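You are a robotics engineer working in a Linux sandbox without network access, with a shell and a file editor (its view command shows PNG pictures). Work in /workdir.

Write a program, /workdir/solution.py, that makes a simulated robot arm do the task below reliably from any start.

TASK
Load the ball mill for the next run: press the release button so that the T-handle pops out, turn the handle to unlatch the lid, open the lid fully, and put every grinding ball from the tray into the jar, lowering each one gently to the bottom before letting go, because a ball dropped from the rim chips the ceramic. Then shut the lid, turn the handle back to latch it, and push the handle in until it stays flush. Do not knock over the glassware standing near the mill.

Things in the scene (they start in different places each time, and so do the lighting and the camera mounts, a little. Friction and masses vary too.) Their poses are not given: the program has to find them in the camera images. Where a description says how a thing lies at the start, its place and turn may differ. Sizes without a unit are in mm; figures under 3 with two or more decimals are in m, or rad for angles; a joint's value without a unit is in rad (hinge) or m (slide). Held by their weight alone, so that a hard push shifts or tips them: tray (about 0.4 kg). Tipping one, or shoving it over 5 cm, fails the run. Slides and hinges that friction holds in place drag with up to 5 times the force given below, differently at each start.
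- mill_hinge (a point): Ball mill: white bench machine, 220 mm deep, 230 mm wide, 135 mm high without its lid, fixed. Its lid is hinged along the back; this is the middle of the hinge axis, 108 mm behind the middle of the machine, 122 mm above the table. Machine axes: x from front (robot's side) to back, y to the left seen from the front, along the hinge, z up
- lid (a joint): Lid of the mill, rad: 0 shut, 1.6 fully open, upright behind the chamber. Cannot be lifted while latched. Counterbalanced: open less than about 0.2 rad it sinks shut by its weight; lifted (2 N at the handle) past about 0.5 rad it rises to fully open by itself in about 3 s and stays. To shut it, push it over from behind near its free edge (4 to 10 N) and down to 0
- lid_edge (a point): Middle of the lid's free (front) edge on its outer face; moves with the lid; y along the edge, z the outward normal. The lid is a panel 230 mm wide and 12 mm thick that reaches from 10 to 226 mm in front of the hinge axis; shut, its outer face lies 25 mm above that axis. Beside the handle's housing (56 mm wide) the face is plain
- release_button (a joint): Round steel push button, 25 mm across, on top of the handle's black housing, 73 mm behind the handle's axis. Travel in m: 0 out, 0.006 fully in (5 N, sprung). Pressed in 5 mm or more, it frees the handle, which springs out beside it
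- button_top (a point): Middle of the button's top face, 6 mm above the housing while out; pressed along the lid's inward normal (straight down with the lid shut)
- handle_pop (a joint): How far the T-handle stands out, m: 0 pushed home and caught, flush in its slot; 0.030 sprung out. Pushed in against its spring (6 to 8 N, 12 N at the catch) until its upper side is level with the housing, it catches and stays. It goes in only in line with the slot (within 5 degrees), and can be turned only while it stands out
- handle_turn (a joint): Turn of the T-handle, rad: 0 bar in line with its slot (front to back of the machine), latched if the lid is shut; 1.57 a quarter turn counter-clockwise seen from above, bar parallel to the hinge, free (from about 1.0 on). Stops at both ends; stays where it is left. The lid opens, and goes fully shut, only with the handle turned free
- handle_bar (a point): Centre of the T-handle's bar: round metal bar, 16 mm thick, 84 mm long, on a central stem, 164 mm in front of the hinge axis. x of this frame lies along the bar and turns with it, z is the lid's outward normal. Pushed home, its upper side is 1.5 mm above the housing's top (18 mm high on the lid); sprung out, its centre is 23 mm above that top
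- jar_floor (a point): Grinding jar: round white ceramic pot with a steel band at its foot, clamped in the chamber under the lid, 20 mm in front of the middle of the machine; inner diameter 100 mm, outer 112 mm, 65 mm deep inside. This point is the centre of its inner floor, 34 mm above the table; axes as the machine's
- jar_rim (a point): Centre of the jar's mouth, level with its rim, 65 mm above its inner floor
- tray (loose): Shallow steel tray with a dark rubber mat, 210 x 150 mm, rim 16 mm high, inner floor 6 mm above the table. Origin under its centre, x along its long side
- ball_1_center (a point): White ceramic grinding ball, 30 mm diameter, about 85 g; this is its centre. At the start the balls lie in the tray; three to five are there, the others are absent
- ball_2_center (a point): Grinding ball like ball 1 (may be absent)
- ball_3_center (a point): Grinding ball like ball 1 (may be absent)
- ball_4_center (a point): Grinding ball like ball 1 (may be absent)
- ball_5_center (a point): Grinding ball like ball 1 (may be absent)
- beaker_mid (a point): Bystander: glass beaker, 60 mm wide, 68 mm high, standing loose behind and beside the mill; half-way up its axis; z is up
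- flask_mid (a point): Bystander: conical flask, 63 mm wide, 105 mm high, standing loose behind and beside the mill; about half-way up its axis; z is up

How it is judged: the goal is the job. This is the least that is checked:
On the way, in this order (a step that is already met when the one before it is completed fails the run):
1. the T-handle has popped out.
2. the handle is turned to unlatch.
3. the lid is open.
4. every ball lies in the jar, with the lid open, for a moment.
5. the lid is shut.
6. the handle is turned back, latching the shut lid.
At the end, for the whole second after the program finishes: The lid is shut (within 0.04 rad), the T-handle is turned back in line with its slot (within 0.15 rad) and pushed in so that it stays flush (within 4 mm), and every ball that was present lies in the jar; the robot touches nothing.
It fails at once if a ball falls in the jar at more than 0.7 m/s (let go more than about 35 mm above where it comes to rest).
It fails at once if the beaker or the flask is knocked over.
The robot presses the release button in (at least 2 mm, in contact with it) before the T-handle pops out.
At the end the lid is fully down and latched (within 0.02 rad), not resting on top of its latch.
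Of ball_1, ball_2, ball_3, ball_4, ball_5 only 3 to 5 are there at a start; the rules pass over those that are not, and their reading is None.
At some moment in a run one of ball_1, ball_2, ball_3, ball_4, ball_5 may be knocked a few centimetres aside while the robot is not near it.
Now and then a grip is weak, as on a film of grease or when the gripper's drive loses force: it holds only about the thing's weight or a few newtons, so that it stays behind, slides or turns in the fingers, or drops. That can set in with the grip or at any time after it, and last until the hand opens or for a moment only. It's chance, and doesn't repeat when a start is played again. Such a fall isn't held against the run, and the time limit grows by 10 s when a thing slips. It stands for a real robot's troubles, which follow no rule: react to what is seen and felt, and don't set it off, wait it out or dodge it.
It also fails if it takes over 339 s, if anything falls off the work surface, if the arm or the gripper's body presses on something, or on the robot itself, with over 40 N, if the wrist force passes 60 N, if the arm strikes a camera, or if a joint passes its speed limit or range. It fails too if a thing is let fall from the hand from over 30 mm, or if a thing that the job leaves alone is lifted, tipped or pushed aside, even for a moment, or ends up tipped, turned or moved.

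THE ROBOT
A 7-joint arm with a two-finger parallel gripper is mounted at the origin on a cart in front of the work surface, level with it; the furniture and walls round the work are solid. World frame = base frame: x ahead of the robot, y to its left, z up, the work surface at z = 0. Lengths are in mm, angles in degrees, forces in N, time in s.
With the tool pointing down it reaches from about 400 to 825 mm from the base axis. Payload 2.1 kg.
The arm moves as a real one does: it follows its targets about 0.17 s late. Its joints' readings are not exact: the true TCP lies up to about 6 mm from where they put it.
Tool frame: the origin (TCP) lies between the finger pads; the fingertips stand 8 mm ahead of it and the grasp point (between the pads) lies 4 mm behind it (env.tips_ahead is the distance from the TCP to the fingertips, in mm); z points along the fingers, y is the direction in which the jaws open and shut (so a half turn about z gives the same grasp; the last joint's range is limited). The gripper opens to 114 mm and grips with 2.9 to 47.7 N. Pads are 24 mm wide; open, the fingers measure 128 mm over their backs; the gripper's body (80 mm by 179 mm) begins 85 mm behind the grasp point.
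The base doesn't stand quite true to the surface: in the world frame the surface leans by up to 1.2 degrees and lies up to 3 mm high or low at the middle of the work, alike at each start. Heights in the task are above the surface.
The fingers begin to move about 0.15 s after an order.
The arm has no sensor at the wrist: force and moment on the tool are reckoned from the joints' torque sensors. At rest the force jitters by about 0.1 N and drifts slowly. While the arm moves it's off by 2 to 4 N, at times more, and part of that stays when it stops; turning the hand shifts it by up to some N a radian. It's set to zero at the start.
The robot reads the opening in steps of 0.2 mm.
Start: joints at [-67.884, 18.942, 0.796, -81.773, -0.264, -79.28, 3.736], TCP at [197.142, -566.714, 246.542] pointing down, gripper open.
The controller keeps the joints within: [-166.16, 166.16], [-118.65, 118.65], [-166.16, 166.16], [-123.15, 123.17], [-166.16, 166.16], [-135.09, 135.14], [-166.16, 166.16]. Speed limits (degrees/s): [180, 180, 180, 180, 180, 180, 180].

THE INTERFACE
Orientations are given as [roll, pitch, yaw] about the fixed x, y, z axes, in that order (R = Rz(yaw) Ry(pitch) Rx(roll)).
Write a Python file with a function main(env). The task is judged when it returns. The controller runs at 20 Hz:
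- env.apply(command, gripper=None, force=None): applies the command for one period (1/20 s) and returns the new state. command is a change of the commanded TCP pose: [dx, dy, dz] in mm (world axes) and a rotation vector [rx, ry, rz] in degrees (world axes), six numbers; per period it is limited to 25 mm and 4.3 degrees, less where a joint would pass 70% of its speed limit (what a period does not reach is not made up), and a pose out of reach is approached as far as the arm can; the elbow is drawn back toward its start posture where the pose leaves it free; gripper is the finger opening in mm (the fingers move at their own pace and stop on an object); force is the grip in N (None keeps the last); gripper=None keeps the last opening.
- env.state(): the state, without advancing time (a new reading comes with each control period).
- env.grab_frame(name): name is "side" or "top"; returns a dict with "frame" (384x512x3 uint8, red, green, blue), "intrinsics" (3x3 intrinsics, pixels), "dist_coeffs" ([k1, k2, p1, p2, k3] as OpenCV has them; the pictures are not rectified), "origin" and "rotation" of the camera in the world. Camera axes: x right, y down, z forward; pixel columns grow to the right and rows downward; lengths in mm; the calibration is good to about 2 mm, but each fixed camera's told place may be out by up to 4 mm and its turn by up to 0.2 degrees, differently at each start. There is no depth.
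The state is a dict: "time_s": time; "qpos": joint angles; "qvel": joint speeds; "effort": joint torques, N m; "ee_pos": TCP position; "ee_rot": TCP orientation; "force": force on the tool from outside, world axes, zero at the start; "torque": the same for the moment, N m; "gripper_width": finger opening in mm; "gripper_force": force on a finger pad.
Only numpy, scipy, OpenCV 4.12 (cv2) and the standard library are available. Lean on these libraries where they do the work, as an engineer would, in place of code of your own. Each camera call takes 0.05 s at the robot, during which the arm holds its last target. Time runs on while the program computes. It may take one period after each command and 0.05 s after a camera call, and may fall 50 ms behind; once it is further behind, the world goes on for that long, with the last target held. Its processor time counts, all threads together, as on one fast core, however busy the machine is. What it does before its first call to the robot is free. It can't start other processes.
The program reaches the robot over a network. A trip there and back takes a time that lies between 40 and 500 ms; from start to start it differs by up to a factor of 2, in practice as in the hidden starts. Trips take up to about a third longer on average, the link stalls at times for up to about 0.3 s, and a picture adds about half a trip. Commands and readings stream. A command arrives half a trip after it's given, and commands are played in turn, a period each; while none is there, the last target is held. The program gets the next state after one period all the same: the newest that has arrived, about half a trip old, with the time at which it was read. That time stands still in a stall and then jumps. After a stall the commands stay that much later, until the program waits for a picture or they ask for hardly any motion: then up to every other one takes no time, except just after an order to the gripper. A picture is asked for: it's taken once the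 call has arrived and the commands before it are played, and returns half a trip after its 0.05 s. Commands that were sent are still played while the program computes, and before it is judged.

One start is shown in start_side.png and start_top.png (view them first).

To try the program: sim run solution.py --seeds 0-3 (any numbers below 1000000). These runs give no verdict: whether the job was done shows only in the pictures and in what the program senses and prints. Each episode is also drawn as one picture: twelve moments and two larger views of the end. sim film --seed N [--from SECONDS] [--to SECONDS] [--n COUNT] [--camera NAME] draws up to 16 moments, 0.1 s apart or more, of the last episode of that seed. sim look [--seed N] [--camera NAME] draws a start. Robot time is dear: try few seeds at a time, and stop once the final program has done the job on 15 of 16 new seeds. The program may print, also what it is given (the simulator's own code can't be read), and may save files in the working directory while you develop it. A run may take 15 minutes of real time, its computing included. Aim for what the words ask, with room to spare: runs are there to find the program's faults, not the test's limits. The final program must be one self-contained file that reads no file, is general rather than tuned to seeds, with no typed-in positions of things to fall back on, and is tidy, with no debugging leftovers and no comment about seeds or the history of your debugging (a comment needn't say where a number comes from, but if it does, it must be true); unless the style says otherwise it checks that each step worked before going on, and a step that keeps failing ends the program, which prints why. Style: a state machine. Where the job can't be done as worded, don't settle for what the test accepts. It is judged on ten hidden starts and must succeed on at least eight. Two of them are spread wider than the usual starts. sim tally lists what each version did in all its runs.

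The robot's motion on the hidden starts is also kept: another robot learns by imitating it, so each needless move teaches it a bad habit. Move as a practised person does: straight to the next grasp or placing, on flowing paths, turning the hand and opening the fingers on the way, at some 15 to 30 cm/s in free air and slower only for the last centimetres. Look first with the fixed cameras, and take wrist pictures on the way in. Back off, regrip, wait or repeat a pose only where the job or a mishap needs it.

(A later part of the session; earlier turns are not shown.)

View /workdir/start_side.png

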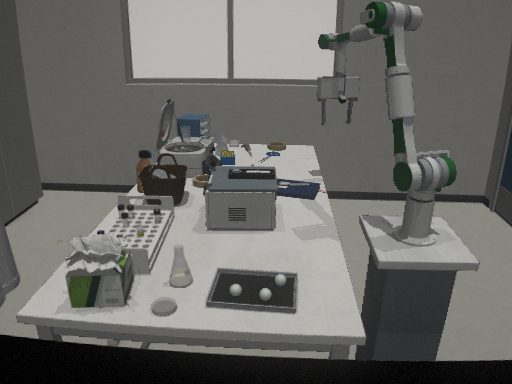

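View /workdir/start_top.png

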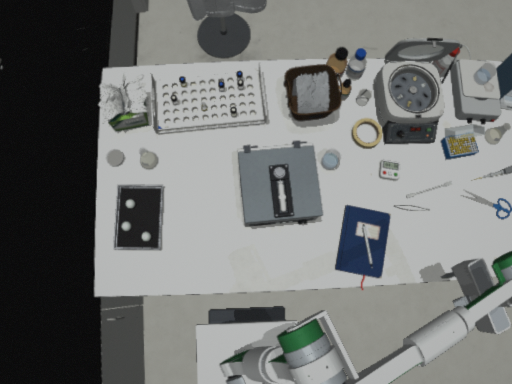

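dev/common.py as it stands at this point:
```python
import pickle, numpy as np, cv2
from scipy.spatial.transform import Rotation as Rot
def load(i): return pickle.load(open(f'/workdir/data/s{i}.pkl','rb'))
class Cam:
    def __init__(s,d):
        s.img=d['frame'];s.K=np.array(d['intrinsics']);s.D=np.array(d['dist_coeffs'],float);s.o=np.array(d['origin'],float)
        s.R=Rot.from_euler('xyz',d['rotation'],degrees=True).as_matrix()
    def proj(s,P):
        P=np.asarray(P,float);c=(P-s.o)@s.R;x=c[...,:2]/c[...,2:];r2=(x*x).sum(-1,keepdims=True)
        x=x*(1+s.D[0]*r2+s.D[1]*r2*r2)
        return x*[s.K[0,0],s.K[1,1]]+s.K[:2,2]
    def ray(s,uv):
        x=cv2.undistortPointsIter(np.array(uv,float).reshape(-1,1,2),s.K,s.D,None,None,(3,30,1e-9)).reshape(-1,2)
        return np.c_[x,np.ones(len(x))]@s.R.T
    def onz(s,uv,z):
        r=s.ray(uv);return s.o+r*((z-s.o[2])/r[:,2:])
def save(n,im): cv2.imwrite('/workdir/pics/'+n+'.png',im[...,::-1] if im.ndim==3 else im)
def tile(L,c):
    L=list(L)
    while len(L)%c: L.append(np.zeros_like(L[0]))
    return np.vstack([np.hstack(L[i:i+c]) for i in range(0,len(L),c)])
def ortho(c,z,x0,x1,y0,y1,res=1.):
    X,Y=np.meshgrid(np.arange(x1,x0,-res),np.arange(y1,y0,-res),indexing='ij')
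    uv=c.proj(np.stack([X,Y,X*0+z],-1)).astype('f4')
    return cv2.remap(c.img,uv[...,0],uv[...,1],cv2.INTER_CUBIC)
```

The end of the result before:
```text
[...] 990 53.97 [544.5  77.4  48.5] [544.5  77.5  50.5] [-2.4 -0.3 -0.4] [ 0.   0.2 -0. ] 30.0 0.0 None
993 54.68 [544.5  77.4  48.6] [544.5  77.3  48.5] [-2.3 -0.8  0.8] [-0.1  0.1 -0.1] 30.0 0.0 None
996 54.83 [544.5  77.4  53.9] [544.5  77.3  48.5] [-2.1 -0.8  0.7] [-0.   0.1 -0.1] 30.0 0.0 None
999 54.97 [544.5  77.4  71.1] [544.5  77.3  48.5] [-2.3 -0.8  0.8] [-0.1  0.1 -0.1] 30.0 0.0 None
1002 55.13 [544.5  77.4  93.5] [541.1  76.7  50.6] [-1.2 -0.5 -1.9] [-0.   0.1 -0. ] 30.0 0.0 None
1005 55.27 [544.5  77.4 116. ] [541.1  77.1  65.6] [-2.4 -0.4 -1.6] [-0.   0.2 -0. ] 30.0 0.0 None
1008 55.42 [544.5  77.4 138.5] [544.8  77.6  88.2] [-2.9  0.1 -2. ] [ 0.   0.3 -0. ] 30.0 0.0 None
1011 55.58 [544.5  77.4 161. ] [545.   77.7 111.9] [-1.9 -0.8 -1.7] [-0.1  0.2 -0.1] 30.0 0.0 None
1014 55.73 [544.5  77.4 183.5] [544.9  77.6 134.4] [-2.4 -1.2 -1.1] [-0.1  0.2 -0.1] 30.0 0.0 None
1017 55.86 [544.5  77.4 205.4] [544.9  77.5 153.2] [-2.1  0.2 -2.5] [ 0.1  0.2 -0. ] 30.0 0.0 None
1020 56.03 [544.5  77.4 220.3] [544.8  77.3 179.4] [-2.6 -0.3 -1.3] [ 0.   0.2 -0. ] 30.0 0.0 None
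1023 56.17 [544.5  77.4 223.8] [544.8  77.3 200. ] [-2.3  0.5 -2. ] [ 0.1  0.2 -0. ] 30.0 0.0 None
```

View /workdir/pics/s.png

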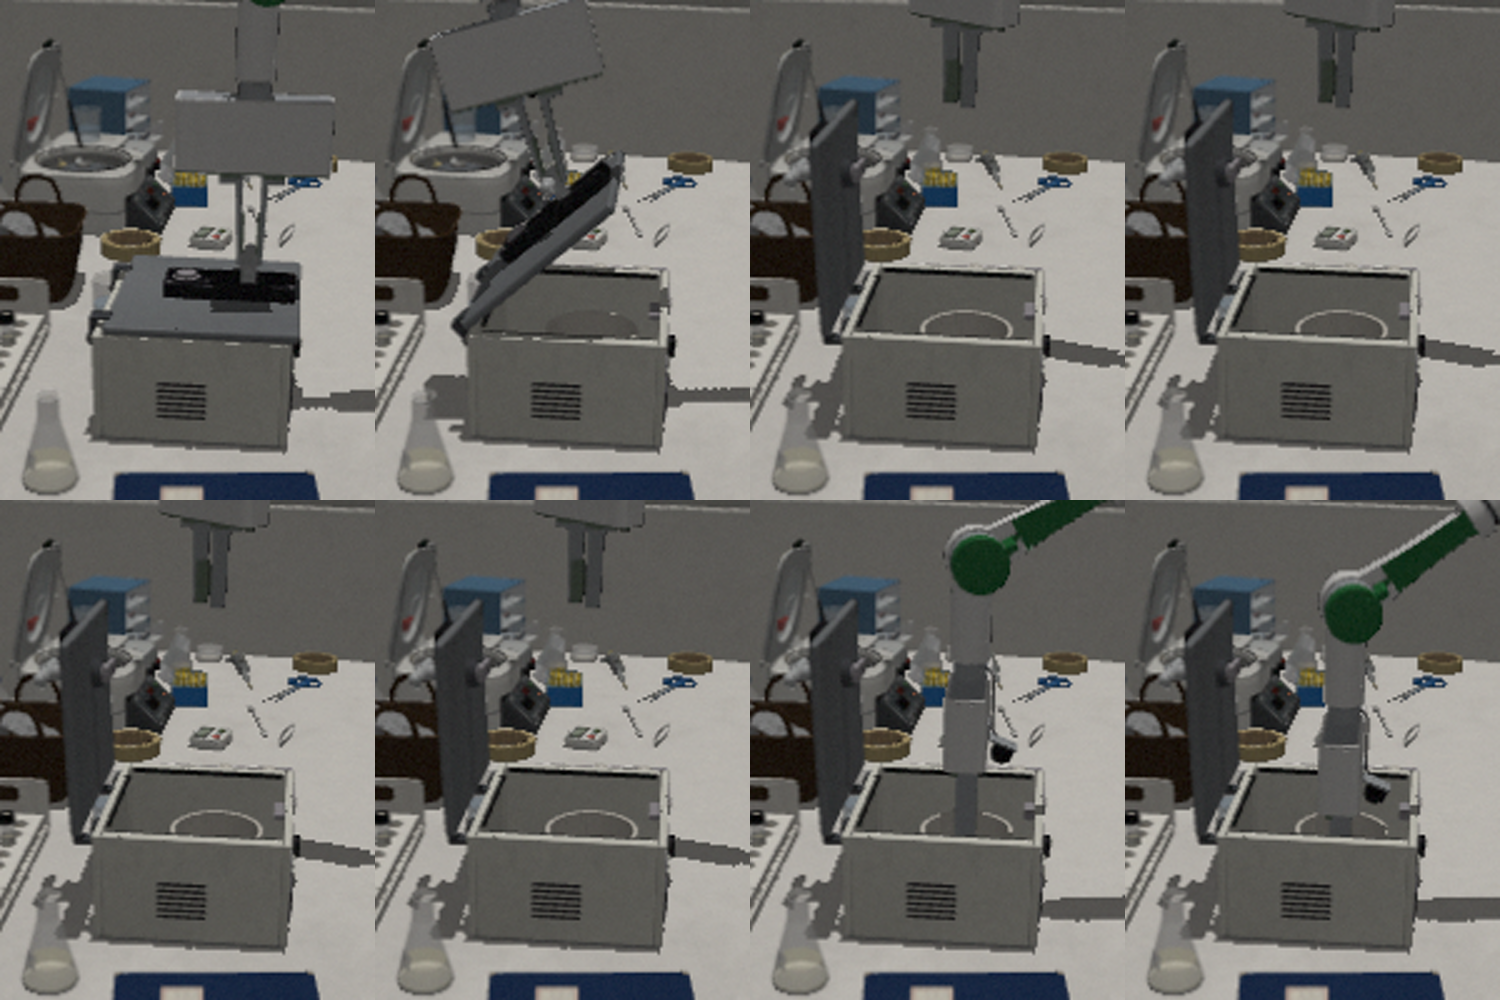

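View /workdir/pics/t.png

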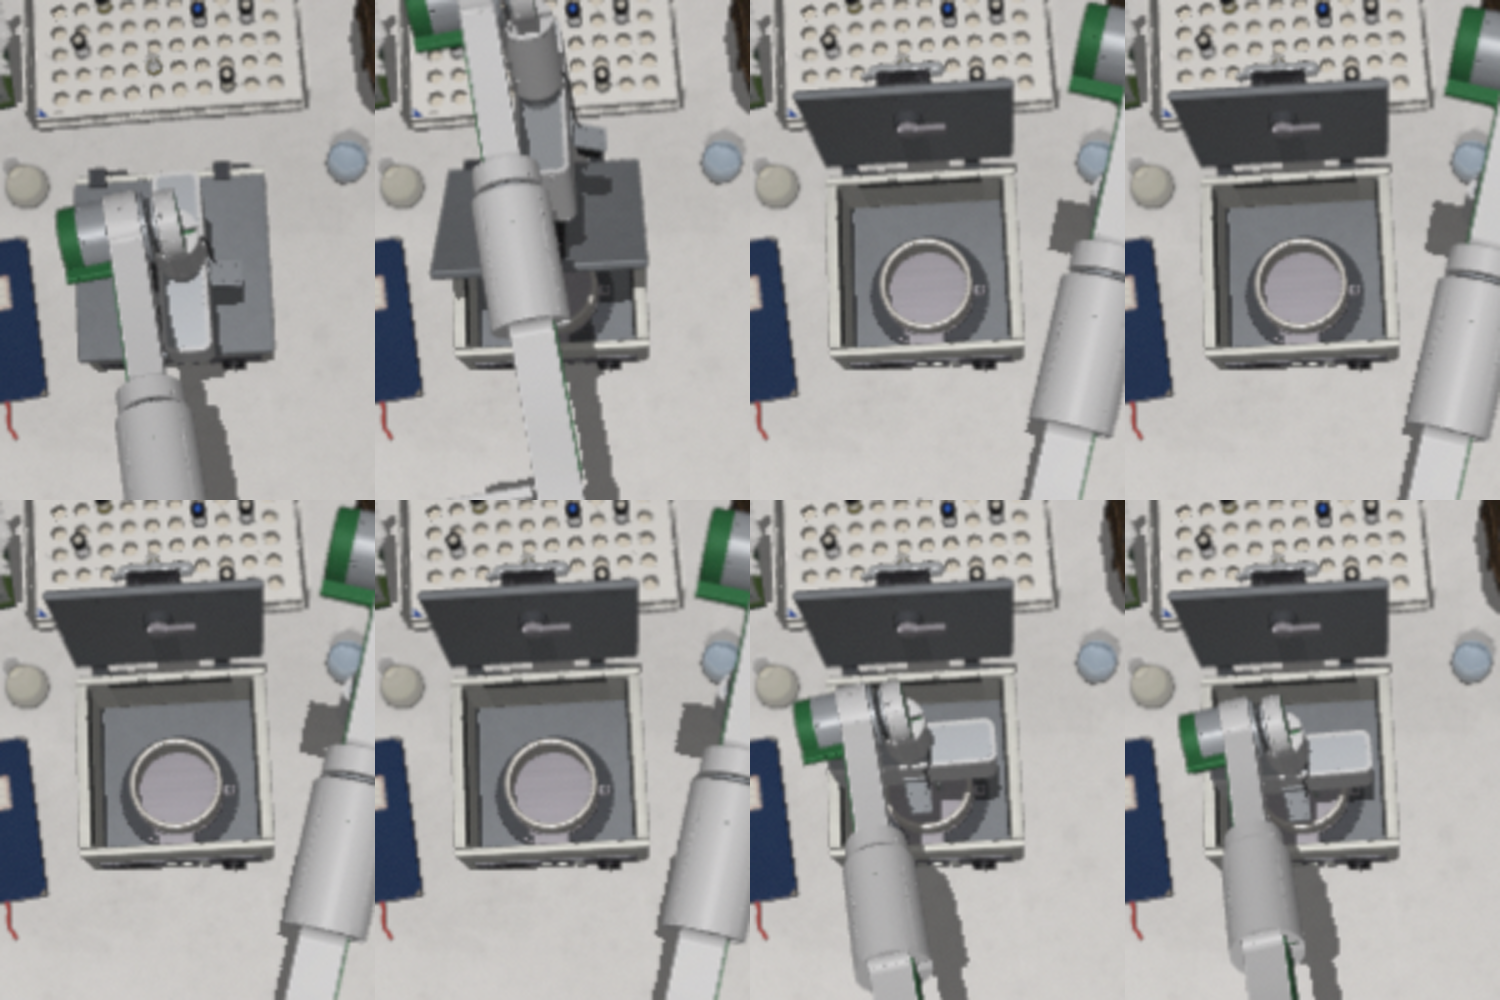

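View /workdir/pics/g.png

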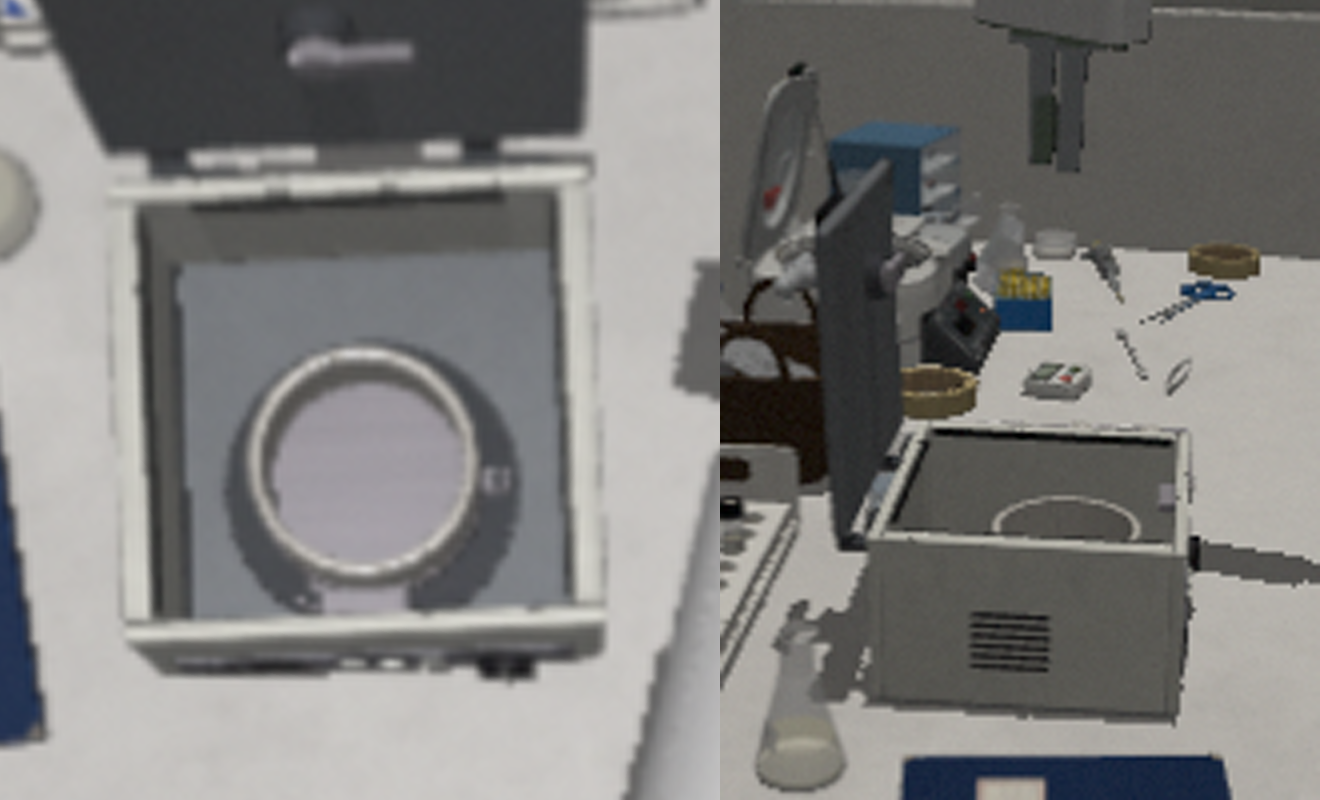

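```bash
cd /workdir/dev; cat > pack.py <<'E'
import numpy as np
g=np.arange(-34,35,2.);X,Y,G=np.meshgrid(g,g,np.radians(np.arange(-90,90,10)),indexing='ij');k=np.hypot(X,Y)<35;X,Y,G=X[k],Y[k],G[k]
def clear(balls,half=24):
    c,s=np.cos(G),np.sin(G);u=X*c+Y*s;v=-X*s+Y*c
    cl=np.minimum(35-np.hypot(X,Y),50-np.hypot(abs(u)+12,abs(v)+half))
    for b in balls:
        dx,dy=b[0]-X,b[1]-Y;u=dx*c+dy*s;v=abs(-dx*s+dy*c)
        cl=np.minimum(cl,np.minimum(np.hypot(dx,dy)-30,np.hypot(np.maximum(abs(u)-12,0),np.maximum(abs(v-(15+half)/2)-(half-15)/2,0))-15))
    return cl
for m in (1,2,3,4):
  for ang in (0,45,90):
    B=[];o=[]
    for i in range(5):
        cl=clear(B);d=np.radians(ang)
        sc=np.minimum(cl,m if i<4 else 9)*30+(X*np.cos(d)+Y*np.sin(d))*(1 if i==0 else 0)+(0 if i in(0,4) else np.hypot(X,Y)-.5*sum(np.hypot(X-b[0],Y-b[1]) for b in B)/len(B))-abs(G)
        j=sc.argmax();B.append((X[j],Y[j]));o.append((int(X[j]),int(Y[j]),round(np.degrees(G[j])),round(float(cl[j]),1)))
    print(m,o)
# beam search
rng=np.random.default_rng(0)
for m in (1,2,3):
  best=(-99,)
  for t in range(300):
    B=[];o=[]
    for i in range(5):
        cl=clear(B)
        if i<4:
            ok=np.flatnonzero(cl>=m)
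            if not len(ok):break
            d=rng.uniform(0,6.3);j=ok[np.argmax(X[ok]*np.cos(d)+Y[ok]*np.sin(d))]
        else: j=cl.argmax()
        B.append((X[j],Y[j]));o.append((int(X[j]),int(Y[j]),round(np.degrees(G[j])),round(float(cl[j]),1)))
    if len(o)==5 and o[-1][3]>best[0]: best=(o[-1][3],o)
  print(m,best)
E
python3 pack.py; python3 -c "
from common import *
ims=[]
for i in range(12):
  c=Cam(load(i)['top']);ims.append(ortho(c,21,330,780,-480,560,2.))
save('t',tile(ims,3))"
```

View /workdir/pics/t.png

```text
1 [(30, 0, 0, 1.6), (4, -28, -90, 1.1), (-28, -6, 10, 1.0), (0, 30, -90, 1.6), (-22, 18, 50, -5.3)]
1 [(22, 20, 40, 1.3), (-20, 22, -50, 1.3), (-22, -20, 40, 1.3), (20, -22, -50, 1.3), (-2, -8, 0, -6.7)]
1 [(0, 30, -90, 1.6), (-28, 4, 0, 1.1), (30, 0, 0, 1.6), (0, -30, -90, 1.6), (-22, -20, -50, -5.8)]
2 [(28, -2, 0, 2.3), (2, 28, -90, 2.3), (-28, 2, 0, 2.3), (0, -30, -90, 1.5), (-6, -6, -50, -6.8)]
2 [(22, 18, 40, 2.8), (-18, 22, -50, 2.3), (-22, -18, 40, 2.3), (18, -22, -50, 1.8), (0, -8, -10, -7.5)]
2 [(-6, 28, -80, 2.3), (28, 6, 10, 2.3), (6, -28, -80, 2.3), (-28, -6, 10, 1.6), (-4, -6, -30, -7.3)]
3 [(28, 0, 0, 3.4), (-2, -26, 80, 3.7), (-26, 10, -20, 3.2), (4, 22, -10, 0.5), (-24, -16, -50, -5.8)]
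3 [(24, 14, 30, 3.5), (-16, 22, -50, 3.1), (10, -26, -70, 3.2), (-20, -12, -60, 0.1), (28, -10, 70, -5.9)]
3 [(0, 28, -90, 3.4), (-26, -2, 10, 3.7), (26, -2, -10, 3.7), (0, -30, -90, 1.1), (-22, 20, 50, -7.6)]
4 [(26, 0, 0, 5.1), (-4, -24, 70, 4.2), (-22, 14, -30, 4.4), (12, 32, 70, -2.2), (-26, -10, -70, -6.3)]
4 [(22, 14, 30, 4.4), (10, -24, -70, 4.4), (-26, -4, 10, 4.5), (-12, 30, -70, -0.9), (-14, -24, -30, -6.7)]
4 [(-4, 26, -80, 4.5), (-24, -10, 20, 4.3), (26, -4, -10, 4.5), (4, -24, 10, -1.9), (20, 22, -40, -5.7)]
1 (-1.9, [(0, -30, -90, 1.6), (14, 26, 60, 1.6), (-28, -4, 0, 1.1), (20, -6, 70, 1.0), (-14, 22, 30, -1.9)])
2 (-5.3, [(28, 6, 10, 2.3), (0, 22, -50, 2.2), (8, -20, 70, 2.5), (-26, 0, 10, 2.4), (-18, -30, 60, -5.3)])
3 (-99,)
```

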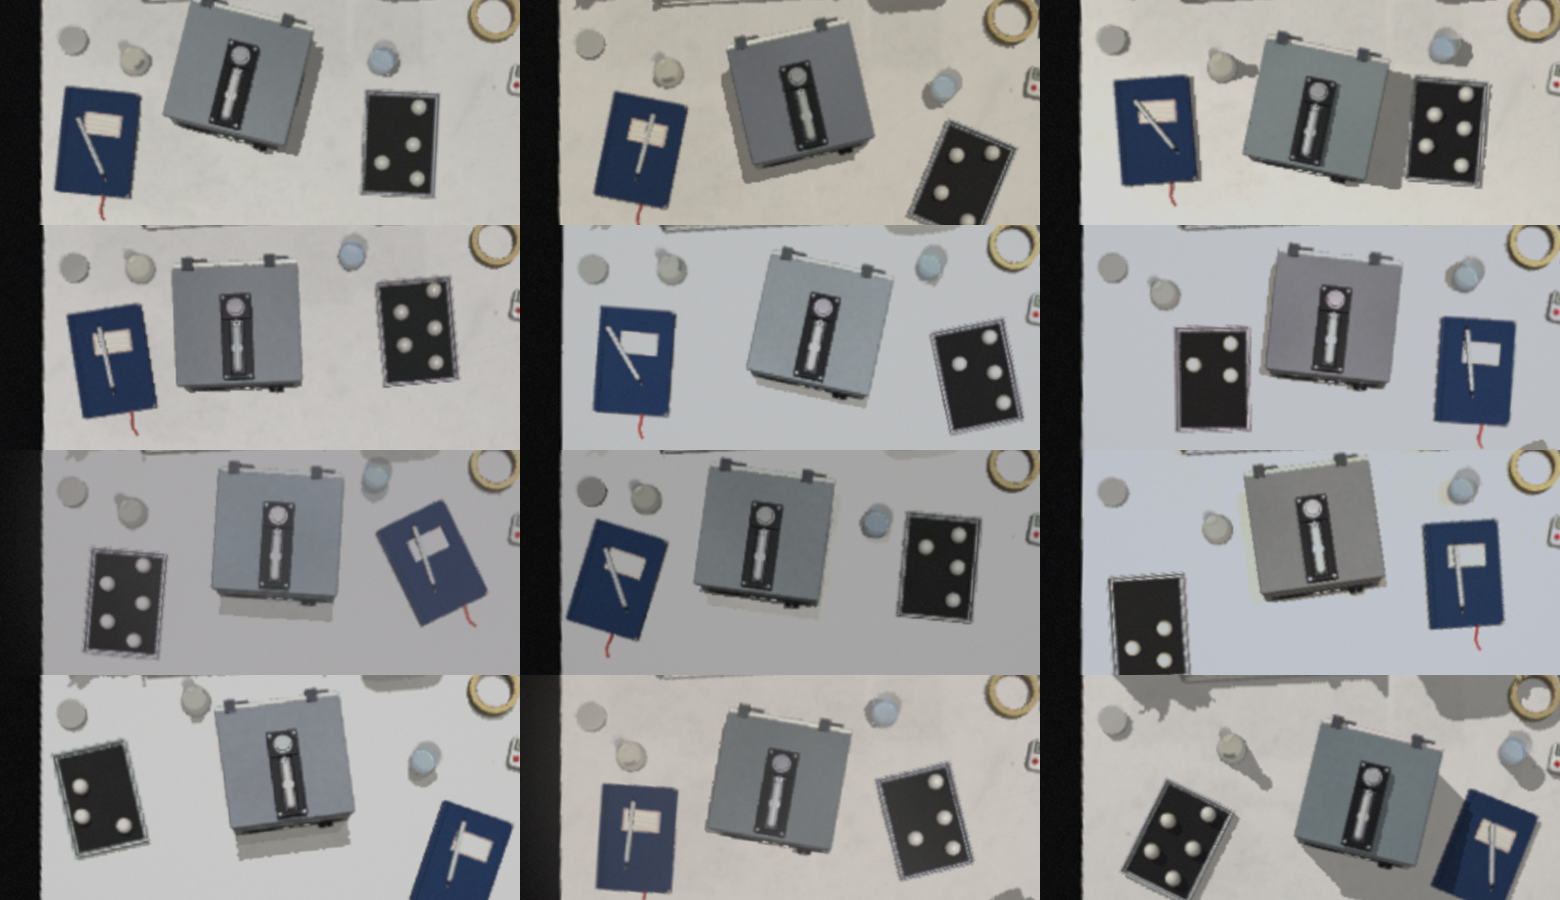

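```bash
cd /workdir/dev; cat > p1.py <<'E'
"""Load a ball mill: unlatch and open it, put the balls in the jar, shut and latch it.

Lengths are in mm and forces in N. Angles are in rad, except in hand poses, which are
[x, y, z, yaw, tilt about x, tilt about y] with the angles in degrees.
The top camera finds things; touching the button and gripping the handle then tie its
picture to the arm's own coordinates.
"""
from collections import Counter, deque, namedtuple

import cv2
import numpy as np
from scipy.ndimage import convolve1d, map_coordinates
from scipy.optimize import least_squares
from scipy.spatial.transform import Rotation
from scipy.special import expit

# Robot
PERIOD = 0.05
START_TARGET = (197.142, -566.714, 246.542, -70.83, 0.0, 0.0)
SHOULDER_HEIGHT, TOOL_LENGTH, WRIST_REACH = 214.0, 332.0, 900.0
TIPS, PAD_HALF_WIDTH, FINGER_THICKNESS = 8.0, 12.0, 7.5
FAST, NEAR, SLOW, TURN_RATE = 270.0, 130.0, 35.0, 75.0
BENCH_SLOPE = np.array([-0.001, 0.0068])  # dz/dx, dz/dy, from touching the bench

# Mill, measured from the middle of its hinge; heights on the lid are for the shut lid
HINGE_HEIGHT = 122.0
LID_LENGTH, LID_INNER, LID_FACE, LID_OPEN = 226.0, 13.0, 25.0, 1.6
MILL_HALF_WIDTH, MILL_TOP = 115.0, 135.0
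HOUSING_TOP, BUTTON_RADIAL, BUTTON_TOP = 43.0, 91.0, 49.0
HANDLE_RADIAL, BAR_HEIGHT, BAR_THICKNESS = 164.0, 66.0, 16.0
FREE = np.pi / 2
JAR_X, JAR_RADIUS, JAR_FLOOR, JAR_RIM = -128.0, 50.0, 34.0, 99.0

# Tray and balls
TRAY_FLOOR, TRAY_RIM, TRAY_INSIDE = 6.0, 16.0, np.array([204.0, 144.0])
BALL = 15.0

# How the job is done
BAR_OFFSET = 27.0      # the bar is held beside its stem, so that it can roll in the pads
BAR_DEPTH = 4.0        # TCP below the bar's centre
BALL_GRIP_RISE = 1.0   # TCP above a ball's centre
BAR_FORCE, BALL_FORCE = 25.0, 16.0
LET_GO_ANGLE = 0.68
CARRY_HEIGHT = 180.0
MAX_SETBACKS = 5


class Failure(Exception):
    """The job cannot be continued."""


def rot2(angle):
    c, s = np.cos(angle), np.sin(angle)
    return np.array([[c, -s], [s, c]])


def grid(xs, ys):
    return np.stack(np.meshgrid(xs, ys, indexing="ij"), -1).astype(float)


def box_distance(points, low, high):
    """Signed distance of points from an axis-aligned box."""
    out = np.maximum(np.asarray(low) - points, points - np.asarray(high))
    return np.linalg.norm(np.maximum(out, 0), axis=-1) + np.minimum(out.max(-1), 0)


# ---------------------------------------------------------------- arm

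Leg = namedtuple("Leg", "pose speed radius jaws", defaults=(FAST, 0.0, None))


def orientation(pose):
    pose = np.asarray(pose, float)
    tilt = Rotation.from_rotvec(np.insert(pose[..., 4:6], 2, 0, axis=-1), degrees=True)
    spin = Rotation.from_rotvec(pose[..., 3:4] * [0, 0, 1], degrees=True)
    return tilt * spin * Rotation.from_euler("x", np.pi)


def raised(pose, dz):
    return pose + np.array([0, 0, dz, 0, 0, 0])


def within_reach(pose):
    """The pose, with the wrist leant toward the base as far as the arm's reach needs."""
    pose = np.array(pose)
    lean = np.array([pose[1], -pose[0]]) / np.hypot(*pose[:2])
    for _ in range(30):
        wrist = pose[:3] - orientation(pose).apply([0, 0, TOOL_LENGTH])
        if np.linalg.norm(wrist - [0, 0, SHOULDER_HEIGHT]) <= WRIST_REACH:
            break
        pose[4:] += lean
    return pose


def trajectory(start, legs):
    """Poses, one per period, through the legs with rounded corners, and each one's leg."""
    corners = [start] + [leg.pose for leg in legs]
    knots, owners = [start], [0]
    for i, leg in enumerate(legs):
        if leg.radius == 0 or i == len(legs) - 1:
            knots.append(leg.pose)
            owners.append(i)
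            continue
        back, ahead = knots[-1] - leg.pose, corners[i + 2] - leg.pose
        share = 0.6 if i + 2 < len(legs) and legs[i + 1].radius else 1.0
        back = back * min(1.0, leg.radius / (np.linalg.norm(back[:3]) + 1e-6))
        ahead = ahead * min(share, leg.radius / (np.linalg.norm(ahead[:3]) + 1e-6))
        for t in np.linspace(0, 1, 9):
            knots.append(leg.pose + back * (1 - t) ** 2 + ahead * t ** 2)
            owners.append(i + int(t > 0.5))
    knots, steps = np.array(knots), np.diff(knots, axis=0)
    speeds = np.array([legs[i].speed for i in owners[1:]])
    spans = np.maximum(np.linalg.norm(steps[:, :3], axis=1) / speeds,
                       np.linalg.norm(steps[:, 3:], axis=1) / TURN_RATE)
    times = np.r_[0, np.cumsum(spans + 1e-6)]
    ticks = np.arange(-2, times[-1] / PERIOD + 4) * PERIOD
    poses = np.stack([np.interp(ticks, times, column) for column in knots.T], 1)
    window = np.hanning(9)
    poses = convolve1d(poses, window / window.sum(), axis=0, mode="nearest")
    return poses, np.array(owners)[np.searchsorted(times, ticks).clip(0, len(times) - 1)]


class Arm:
    """Streams hand poses to the robot and keeps its latest readings."""

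    def __init__(self, env):
        self.env = env
        self.state = env.state()
        self.target = np.array(START_TARGET)
        self.loads = deque([self.state["force"]], maxlen=24)

    @property
    def position(self):
        return np.array(self.state["ee_pos"])

    @property
    def yaw(self):
        return self.state["ee_rot"][2]

    @property
    def width(self):
        return self.state["gripper_width"]

    def usual_load(self):
        return np.median(self.loads, axis=0)

    def bump(self):
        """Force that has come up within the last half second."""
        return self.state["force"] - self.usual_load()

    def step(self, pose, jaws=None, force=None):
        turn = (orientation(pose) * orientation(self.target).inv()).as_rotvec(degrees=True)
        command = np.r_[pose[:3] - self.target[:3], turn]
        self.state = self.env.apply(command, gripper=jaws, force=force)
        self.target = np.array(pose)
        self.loads.append(self.state["force"])

    def move(self, legs, stop=None):
        """Follow the legs; False if stop() cut the move short."""
        ordered = 0
        for pose, index in zip(*trajectory(self.target, legs)):
            orders = [leg.jaws for leg in legs[ordered:index + 1] if leg.jaws is not None]
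            ordered = index + 1
            self.step(pose, orders[-1] if orders else None)
            if stop and stop():
                return False
        return True

    def wait(self, until, timeout):
        """Hold still until the condition is met; False if it is not met in time."""
        for _ in range(round(timeout / PERIOD)):
            if until():
                return True
            self.step(self.target)
        return until()

    def arrive(self, tolerance=1.5, timeout=0.7):
        """Let the arm catch up with its target."""
        return self.wait(lambda: np.linalg.norm(self.position - self.target[:3]) < tolerance,
                         timeout)

    def give_way(self):
        """Take back the part of the target that an obstacle has blocked."""
        excess = self.position - self.target[:3]
        count = int(np.linalg.norm(excess) / 12) + 1
        for _ in range(count):
            self.step(self.target + np.r_[excess / count, 0, 0, 0])

    def jaws(self, opening, force=None):
        self.step(self.target, opening, force)

    def gripped(self, force):
        """Wait for closing fingers to stop, and return their opening."""
        self.wait(lambda: self.width < 2 or self.state["gripper_force"] > 0.8 * force, 1.3)
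        last = np.inf
        for _ in range(10):
            if abs(self.width - last) < 0.5:
                break
            last = self.width
            self.step(self.target)
        return self.width

    def press(self, lowest, force, speed):
        """Go down, slowing as the load grows, until it reaches force; False if it never does."""
        zero = self.usual_load()[2]

        def share():
            return (self.state["force"][2] - zero) / force

        while share() < 1 and self.target[2] > lowest:
            self.step(raised(self.target, -PERIOD * speed * np.clip(1.1 - share(), 0.3, 1)))
        return self.wait(lambda: share() >= 1, 0.5)


# ---------------------------------------------------------------- mill geometry

class Mill:
    """The machine's frame: origin on the bench under the middle of the hinge."""

    def __init__(self, x, y, yaw):
        self.origin = np.array([x, y, BENCH_SLOPE @ [x - 550, y]])
        self.yaw = yaw
        up = np.r_[-BENCH_SLOPE, 1]
        lean = Rotation.from_rotvec(np.cross([0, 0, 1], up))
        self.axes = (lean * Rotation.from_euler("z", yaw)).as_matrix()

    def world(self, points):
        return np.asarray(points, float) @ self.axes.T + self.origin

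    def local(self, points):
        return (np.asarray(points, float) - self.origin) @ self.axes

    def level(self, xy, height):
        """World points at a height above the bench, from machine x and y."""
        return self.world(np.insert(np.asarray(xy, float), 2, height, axis=-1))

    def pose(self, point, turn=0.0, tilt=0.0):
        """Hand pose at a machine point, turned about z and tilted about the hinge's direction."""
        return np.r_[self.world(point), np.degrees(self.yaw + turn),
                     np.degrees(tilt) * self.axes[:2, 1]]


def on_lid(angle, radial, y, height):
    """Machine coordinates of a point that moves with the lid."""
    c, s = np.cos(angle), np.sin(angle)
    return np.stack(np.broadcast_arrays(height * s - radial * c, y,
                                        HINGE_HEIGHT + radial * s + height * c), -1)


E
cat > p2.py <<'E'
# ---------------------------------------------------------------- vision

class Picture:
    """A camera frame that can be read at world points."""

    def __init__(self, frame, shift=0.0):
        self.rgb = frame["frame"].astype(np.float32)
        self.gray = self.rgb.mean(2)
        self.matrix = np.array(frame["intrinsics"], float)
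        self.distortion = np.array(frame["dist_coeffs"], float)
        self.origin = np.array(frame["origin"], float) + shift
        self.axes = Rotation.from_euler("xyz", frame["rotation"], degrees=True).as_matrix()

    def pixels(self, points):
        rays = (points - self.origin) @ self.axes
        x, y = rays[..., 0] / rays[..., 2], rays[..., 1] / rays[..., 2]
        k1, k2, p1, p2, k3 = self.distortion
        r2 = x * x + y * y
        radial = 1 + r2 * (k1 + r2 * (k2 + r2 * k3))
        u = x * radial + 2 * p1 * x * y + p2 * (r2 + 2 * x * x)
        v = y * radial + 2 * p2 * x * y + p1 * (r2 + 2 * y * y)
        return u * self.matrix[0, 0] + self.matrix[0, 2], v * self.matrix[1, 1] + self.matrix[1, 2]

    def at(self, points):
        """Brightness at world points."""
        return map_coordinates(self.gray, self.pixels(points)[::-1], order=1, mode="nearest")

    def colours(self, points):
        """Colour image of a two-dimensional array of world points."""
        u, v = self.pixels(points)
        return cv2.remap(self.rgb, u.astype(np.float32), v.astype(np.float32),
                         cv2.INTER_LINEAR, borderMode=cv2.BORDER_REPLICATE)


def housing_shapes(xy):
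    """Soft masks of the housing, the button and the stowed bar, in machine coordinates."""
    def mask(distance):
        return expit(-distance / 1.3)

    return np.stack([mask(box_distance(xy, (-221, -28), (-66, 28))),
                     mask(np.linalg.norm(xy - (-BUTTON_RADIAL, 0), axis=-1) - 16.5),
                     mask(box_distance(xy, (-206, -8), (-115, 8)))], -1)


def find_mill(picture):
    """Find the shut mill by the black housing with its bright button and bar."""
    height, centre = HINGE_HEIGHT + HOUSING_TOP, np.array([-143.0, 0.0])
    area = grid(np.arange(250, 900, 4), np.arange(-500, 500, 4))
    image = picture.at(np.insert(area, 2, height, axis=-1))
    patch = grid(np.arange(-88, 89, 4), np.arange(-72, 73, 4))
    matches = []
    for yaw in np.radians(np.arange(-48, 49, 4)):
        template = 1 + housing_shapes(patch @ rot2(yaw) + centre) @ [-0.8, 1.2, 1.3]
        scores = cv2.matchTemplate(image, template.astype(np.float32), cv2.TM_CCOEFF_NORMED)
        _, score, _, (j, i) = cv2.minMaxLoc(scores)
        matches.append((score, *(area[i, j] - patch[0, 0]), yaw))
    score, *guess = max(matches)
    if score < 0.65:
        return None

    xy = (grid(np.arange(-82, 88, 2), np.arange(-38, 39, 2)) @ rot2(guess[2]).T).reshape(-1, 2)
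    xy += guess[:2]
    seen = picture.at(np.insert(xy, 2, height + BENCH_SLOPE @ [guess[0] - 550, guess[1]], axis=1))

    def misfit(p):
        shapes = np.insert(housing_shapes((xy - p[:2]) @ rot2(p[2]) + centre), 0, 1, axis=1)
        return shapes @ np.linalg.lstsq(shapes, seen, rcond=None)[0] - seen

    fit = least_squares(misfit, guess, x_scale=[1, 1, 0.01], xtol=1e-5).x
    return Mill(*(fit[:2] - rot2(fit[2]) @ centre), fit[2])


Tray = namedtuple("Tray", "centre yaw")


def bench_brightness(picture, mill):
    return np.percentile(picture.at(mill.level(grid(np.arange(-280, 0, 10),
                                                    np.arange(-400, 400, 10)), 0)), 70)


def find_tray(picture, mill):
    """Find the tray, in machine coordinates, as a black rectangle with balls in it."""
    cell = 2.0
    area = grid(np.arange(-520, 260, cell), np.arange(-720, 720, cell))
    rgb = picture.colours(mill.level(area, TRAY_FLOOR))
    dark = (rgb.max(2) < 0.42 * bench_brightness(picture, mill)) \
        & (rgb[..., 2] - rgb[..., 0] < 12)
    dark = cv2.morphologyEx(dark.astype(np.uint8), cv2.MORPH_OPEN, np.ones((5, 5), np.uint8))
    found = []
    for contour in cv2.findContours(dark, cv2.RETR_EXTERNAL, cv2.CHAIN_APPROX_SIMPLE)[0]:
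        corners = cv2.boxPoints(cv2.minAreaRect(contour))[:, ::-1] * cell + area[0, 0]
        short, long = sorted(np.diff(corners[:3], axis=0), key=np.linalg.norm)
        if np.abs([np.hypot(*long), np.hypot(*short)] - TRAY_INSIDE).max() < 45:
            tray = Tray(corners.mean(0), np.arctan2(long[1], long[0]))
            found.append((len(balls_in_tray(picture, mill, tray)), tray))
    count, tray = max(found, key=lambda item: item[0], default=(0, None))
    return tray if count else None


def peaks(scores, least, spacing):
    """Indices of the best scores above least, at least spacing cells apart."""
    scores, found = scores.copy(), []
    while True:
        _, best, _, (j, i) = cv2.minMaxLoc(scores)
        if best < least:
            return found
        found.append((i, j))
        cv2.circle(scores, (j, i), spacing, float(least - 1), -1)


def balls_in_tray(picture, mill, tray):
    """Machine coordinates of the balls that show as bright discs on the mat."""
    own = grid(np.arange(-125, 126), np.arange(-95, 96))
    xy = own @ rot2(tray.yaw).T + tray.centre
    image = picture.at(mill.level(xy, TRAY_FLOOR + BALL))
    inset = -box_distance(own, -TRAY_INSIDE / 2, TRAY_INSIDE / 2)
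    mat = np.percentile(image[inset > 10], 25)
    bright = np.clip((image - mat - 8) / (0.3 * (bench_brightness(picture, mill) - mat)), 0, 1)
    radius = np.linalg.norm(grid(np.arange(-21, 22), np.arange(-21, 22)), axis=-1)
    disc, ring = np.float32(radius < BALL + 0.5), np.float32(abs(radius - 19) < 2.5)
    on_mat = np.float32(inset > 6)
    around = cv2.filter2D(bright * on_mat, -1, ring) / (cv2.filter2D(on_mat, -1, ring) + 1e-3)
    scores = (cv2.filter2D(bright, -1, disc / disc.sum()) - around) * (inset > 8)
    return [np.r_[xy[index], TRAY_FLOOR + BALL] for index in peaks(scores, 0.62, 26)]


E
cat > p3.py <<'E'
class Job:
    def __init__(self, env):
        self.env = env
        self.arm = Arm(env)
        self.shift = np.zeros(3)

    def look(self):
        return Picture(self.env.grab_frame("top"), self.shift)

    def correct(self, felt, expected, axis):
        error = (felt[axis] - expected[axis]) * self.mill.axes[:, axis]
        self.mill.origin += error
        self.shift += error
        print('corr', axis, (felt[axis] - expected[axis]).round(1))

    def bar_pose(self, lid, turn):
        along = self.end * BAR_OFFSET * rot2(turn)[:, 0]
        point = on_lid(lid, HANDLE_RADIAL - along[0], along[1], BAR_HEIGHT) - [0, 0, BAR_DEPTH]
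        return self.mill.pose(point, turn, 0.4 * lid)

    def felt_axis(self):
        turn = np.radians(self.arm.yaw) - self.mill.yaw
        return self.mill.local(self.arm.position)[:2] - self.end * BAR_OFFSET * rot2(turn)[:, 0]

    def run(self):
        arm = self.arm
        pic = self.look()
        mill = self.mill = find_mill(pic)
        tray = find_tray(pic, mill)
        balls = balls_in_tray(pic, mill, tray)
        self.end = np.sign(tray.centre[1])
        button = mill.pose(on_lid(0, BUTTON_RADIAL, 0, BUTTON_TOP + TIPS))
        arm.move([Leg(raised(button, 65), FAST, 55, 0), Leg(raised(button, 8), NEAR)])
        arm.arrive(3)
        print(arm.press(button[2] - 22, 11, 14))
        self.correct(mill.local(arm.position), on_lid(0, 0, 0, HOUSING_TOP + TIPS), 2)
        bar = self.bar_pose(0, 0)
        arm.move([Leg(raised(arm.target, 52), NEAR, 20, 44), Leg(raised(bar, 36), NEAR, 20), Leg(bar, 90)])
        arm.jaws(0, BAR_FORCE); print(arm.gripped(BAR_FORCE))
        self.correct(self.felt_axis(), (-HANDLE_RADIAL, 0), 1)
        arm.move([Leg(self.bar_pose(0, t)) for t in np.linspace(0, FREE, 12)])
        arm.wait(lambda: abs(arm.yaw - arm.target[3]) < 1.5, 0.6)
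        self.correct(self.felt_axis(), (-HANDLE_RADIAL, 0), 0)
        arm.move([Leg(self.bar_pose(a, FREE), 110) for a in np.linspace(0, LET_GO_ANGLE, 12)])
        arm.jaws(28); arm.wait(lambda: False, 0.1)
        p = mill.local(arm.target[:3])
        first = [Leg(mill.pose(p + [15, self.end * 15, 100], FREE, 0.15), FAST, 45)]
        plan = [((24, 0), (24, 0)), ((-20, 8), (8, 10)), ((-24, 0), (4, -12)), ((-25, 0), (0, 0)), ((-26, 0), (-26, 0))]
        for k in range(len(balls)):
            b = balls[0]
            g = mill.pose(b + [0, 0, BALL_GRIP_RISE])
            top = mill.pose([b[0], b[1], 280 if k == 0 else CARRY_HEIGHT])
            arm.move(first + [Leg(top, FAST, 70, 48), Leg(raised(g, 24), 200), Leg(g, SLOW)])
            arm.jaws(0, BALL_FORCE); self.look()
            print('ball', b.round(1), arm.gripped(BALL_FORCE), (mill.local(arm.position) - b).round(1))
            (x, y), (x2, y2) = plan[k]
            z = JAR_FLOOR + BALL + BALL_GRIP_RISE
            J = lambda x, y, z: mill.pose([JAR_X + x, y, z])
            arm.move([Leg(raised(g, 12), 80), Leg(mill.pose([b[0], b[1], CARRY_HEIGHT]), FAST, 70), Leg(J(x, y, CARRY_HEIGHT), FAST, 50),
                      Leg(J(x, y, z + 28), NEAR), Leg(J(x, y, z + 1), SLOW), Leg(J(x2, y2, z), 45)])
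            arm.arrive(); print('placed', arm.state['time_s'], arm.bump().round(1), arm.width)
            arm.jaws(34); pic = self.look()
            balls = balls_in_tray(pic, mill, tray)
            first = [Leg(raised(arm.target, 20), 80), Leg(J(x2, y2, CARRY_HEIGHT), FAST, 50)]
        arm.move(first + [Leg(mill.pose([-128, 220, 300], .7))]); self.look()
        y = 68 * -np.sign(mill.origin[1])
        def push(a, gap=0, r=202):
            return within_reach(mill.pose(on_lid(a, r, y, LID_FACE + gap) + [FINGER_THICKNESS * min(1, 5 * a), 0, TIPS], FREE))
        arm.move([Leg(mill.pose([-60, y, 385], FREE), FAST, 40, 0), Leg(within_reach(mill.pose([55, y, 385], FREE)), FAST, 25), Leg(push(LID_OPEN, 16), NEAR, 10)]
                 + [Leg(push(a), 150) for a in np.linspace(1.5, 0.06, 16)])
        print(arm.press(push(0)[2] - 8, 5, 20), mill.local(arm.position).round(1))
        self.end = np.sign(y)
        bar = self.bar_pose(0, FREE)
        arm.move([Leg(raised(arm.target, 65), 200, 25, 44), Leg(raised(bar, 36), NEAR, 20), Leg(bar, 90)])
        arm.jaws(0, BAR_FORCE); print(arm.gripped(BAR_FORCE), self.felt_axis())
        arm.move([Leg(self.bar_pose(0, t)) for t in np.linspace(FREE, -0.02, 12)])
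        arm.wait(lambda: abs(arm.yaw - arm.target[3]) < 1.5, 0.6); print(arm.yaw - np.degrees(mill.yaw), arm.width)
        arm.jaws(26); arm.wait(lambda: arm.width > 19, .6)
        top = mill.pose(on_lid(0, HANDLE_RADIAL, 0, BAR_HEIGHT + BAR_THICKNESS / 2 + TIPS))
        arm.move([Leg(raised(arm.target, 32), NEAR, 8), Leg(raised(top, 10), 60, 0, 0)])
        arm.wait(lambda: arm.width < 3, .6)
        arm.move([Leg(raised(top, -22), 45)])
        print(arm.press(top[2] - 45, 16, 14), mill.local(arm.position).round(1))
        arm.move([Leg(raised(top, -15), 60)]); arm.arrive(); print(arm.state['force'])
        arm.move([Leg(raised(top, 60))])


def main(env):
    Job(env).run()
E
cat p1.py p2.py > lib.py; python3 -c "
from common import *
from lib import *
import time
for i in range(12):
  p=Picture(load(i)['top']);t=time.time();m=find_mill(p);t1=time.time();tr=find_tray(p,m);t2=time.time();b=balls_in_tray(p,m,tr);t3=time.time()
  print(i,m.origin.round(1),np.degrees(m.yaw).round(2),tr.centre.round(),np.degrees(tr.yaw).round(),[x[:2].round().tolist() for x in b],np.round([t1-t,t2-t1,t3-t2],3))
print(Rotation.from_euler('zyzyzyz'[::-1][:1],0).as_rotvec())
R=Rotation.identity()
for a,s,q in zip('zyzyzyz',(1,1,1,-1,1,-1,1),[-67.884, 18.942, 0.796, -81.773, -0.264, -79.28, 3.736]): R=R*Rotation.from_euler(a,s*q,degrees=True)
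print((R*Rotation.from_euler('z',180,degrees=True)).as_euler('xyz',degrees=True))
"
```

```text
0 [7.159e+02 4.780e+01 2.000e-01] -14.09 [-144. -333.] 11.0 [[-140.0, -358.0], [-205.0, -383.0], [-191.0, -307.0], [-66.0, -351.0]] [0.074 0.093 0.015]
1 [679.   24.4   0. ] 12.94 [-331. -285.] 144.0 [[-345.0, -235.0], [-278.0, -282.0], [-412.0, -274.0], [-290.0, -353.0]] [0.048 0.054 0.018]
2 [ 6.508e+02 -1.830e+01 -2.000e-01] -11.95 [ -79. -256.] 7.0 [[-141.0, -299.0], [-68.0, -290.0], [-118.0, -222.0], [-53.0, -225.0], [0.0, -279.0]] [0.044 0.054 0.016]
3 [6.719e+02 8.160e+01 4.000e-01] 2.37 [-116. -353.] 2.0 [[-181.0, -386.0], [-112.0, -386.0], [-144.0, -325.0], [-78.0, -320.0], [-36.0, -387.0]] [0.042 0.068 0.017]
4 [ 6.684e+02 -6.180e+01 -5.000e-01] -12.26 [-122. -328.] 24.0 [[-106.0, -286.0], [-108.0, -359.0], [-163.0, -389.0], [-41.0, -334.0]] [0.046 0.067 0.017]
5 [ 6.829e+02 -3.870e+01 -4.000e-01] -6.37 [-236.  231.] 7.0 [[-226.0, 195.0], [-163.0, 202.0], [-213.0, 270.0]] [0.045 0.086 0.016]
6 [ 6.997e+02 -5.400e+00 -2.000e-01] -3.48 [-242.  305.] 179.0 [[-282.0, 335.0], [-207.0, 340.0], [-318.0, 280.0], [-242.0, 267.0], [-166.0, 270.0]] [0.044 0.046 0.015]
7 [6.993e+02 4.940e+01 2.000e-01] -7.68 [-105. -347.] 2.0 [[-169.0, -381.0], [-103.0, -381.0], [-70.0, -314.0], [-38.0, -375.0], [-10.0, -406.0]] [0.039 0.071 0.015]
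8 [710.2  26.3   0. ] 8.12 [-236.  357.] 176.0 [[-273.0, 392.0], [-307.0, 332.0], [-243.0, 323.0], [-138.0, 413.0]] [0.041 0.044 0.015]
9 [ 6.911e+02  5.600e+00 -1.000e-01] 7.78 [-104.  374.] 5.0 [[-168.0, 332.0], [-79.0, 409.0], [-138.0, 414.0]] [0.041 0.073 0.014]
10 [658.1  16.    0. ] -9.91 [-120. -293.] 23.0 [[-164.0, -356.0], [-108.0, -328.0], [-39.0, -298.0], [-159.0, -278.0]] [0.038 0.044 0.015]
11 [ 630.9 -116.8   -0.9] -13.62 [-272.  352.] 167.0 [[-346.0, 341.0], [-304.0, 394.0], [-279.0, 316.0], [-237.0, 378.0], [-205.0, 302.0]] [0.041 0.043 0.015]
[0. 0. 0.]
[ 1.79999430e+02 -6.85961178e-03 -7.08180240e+01]
```

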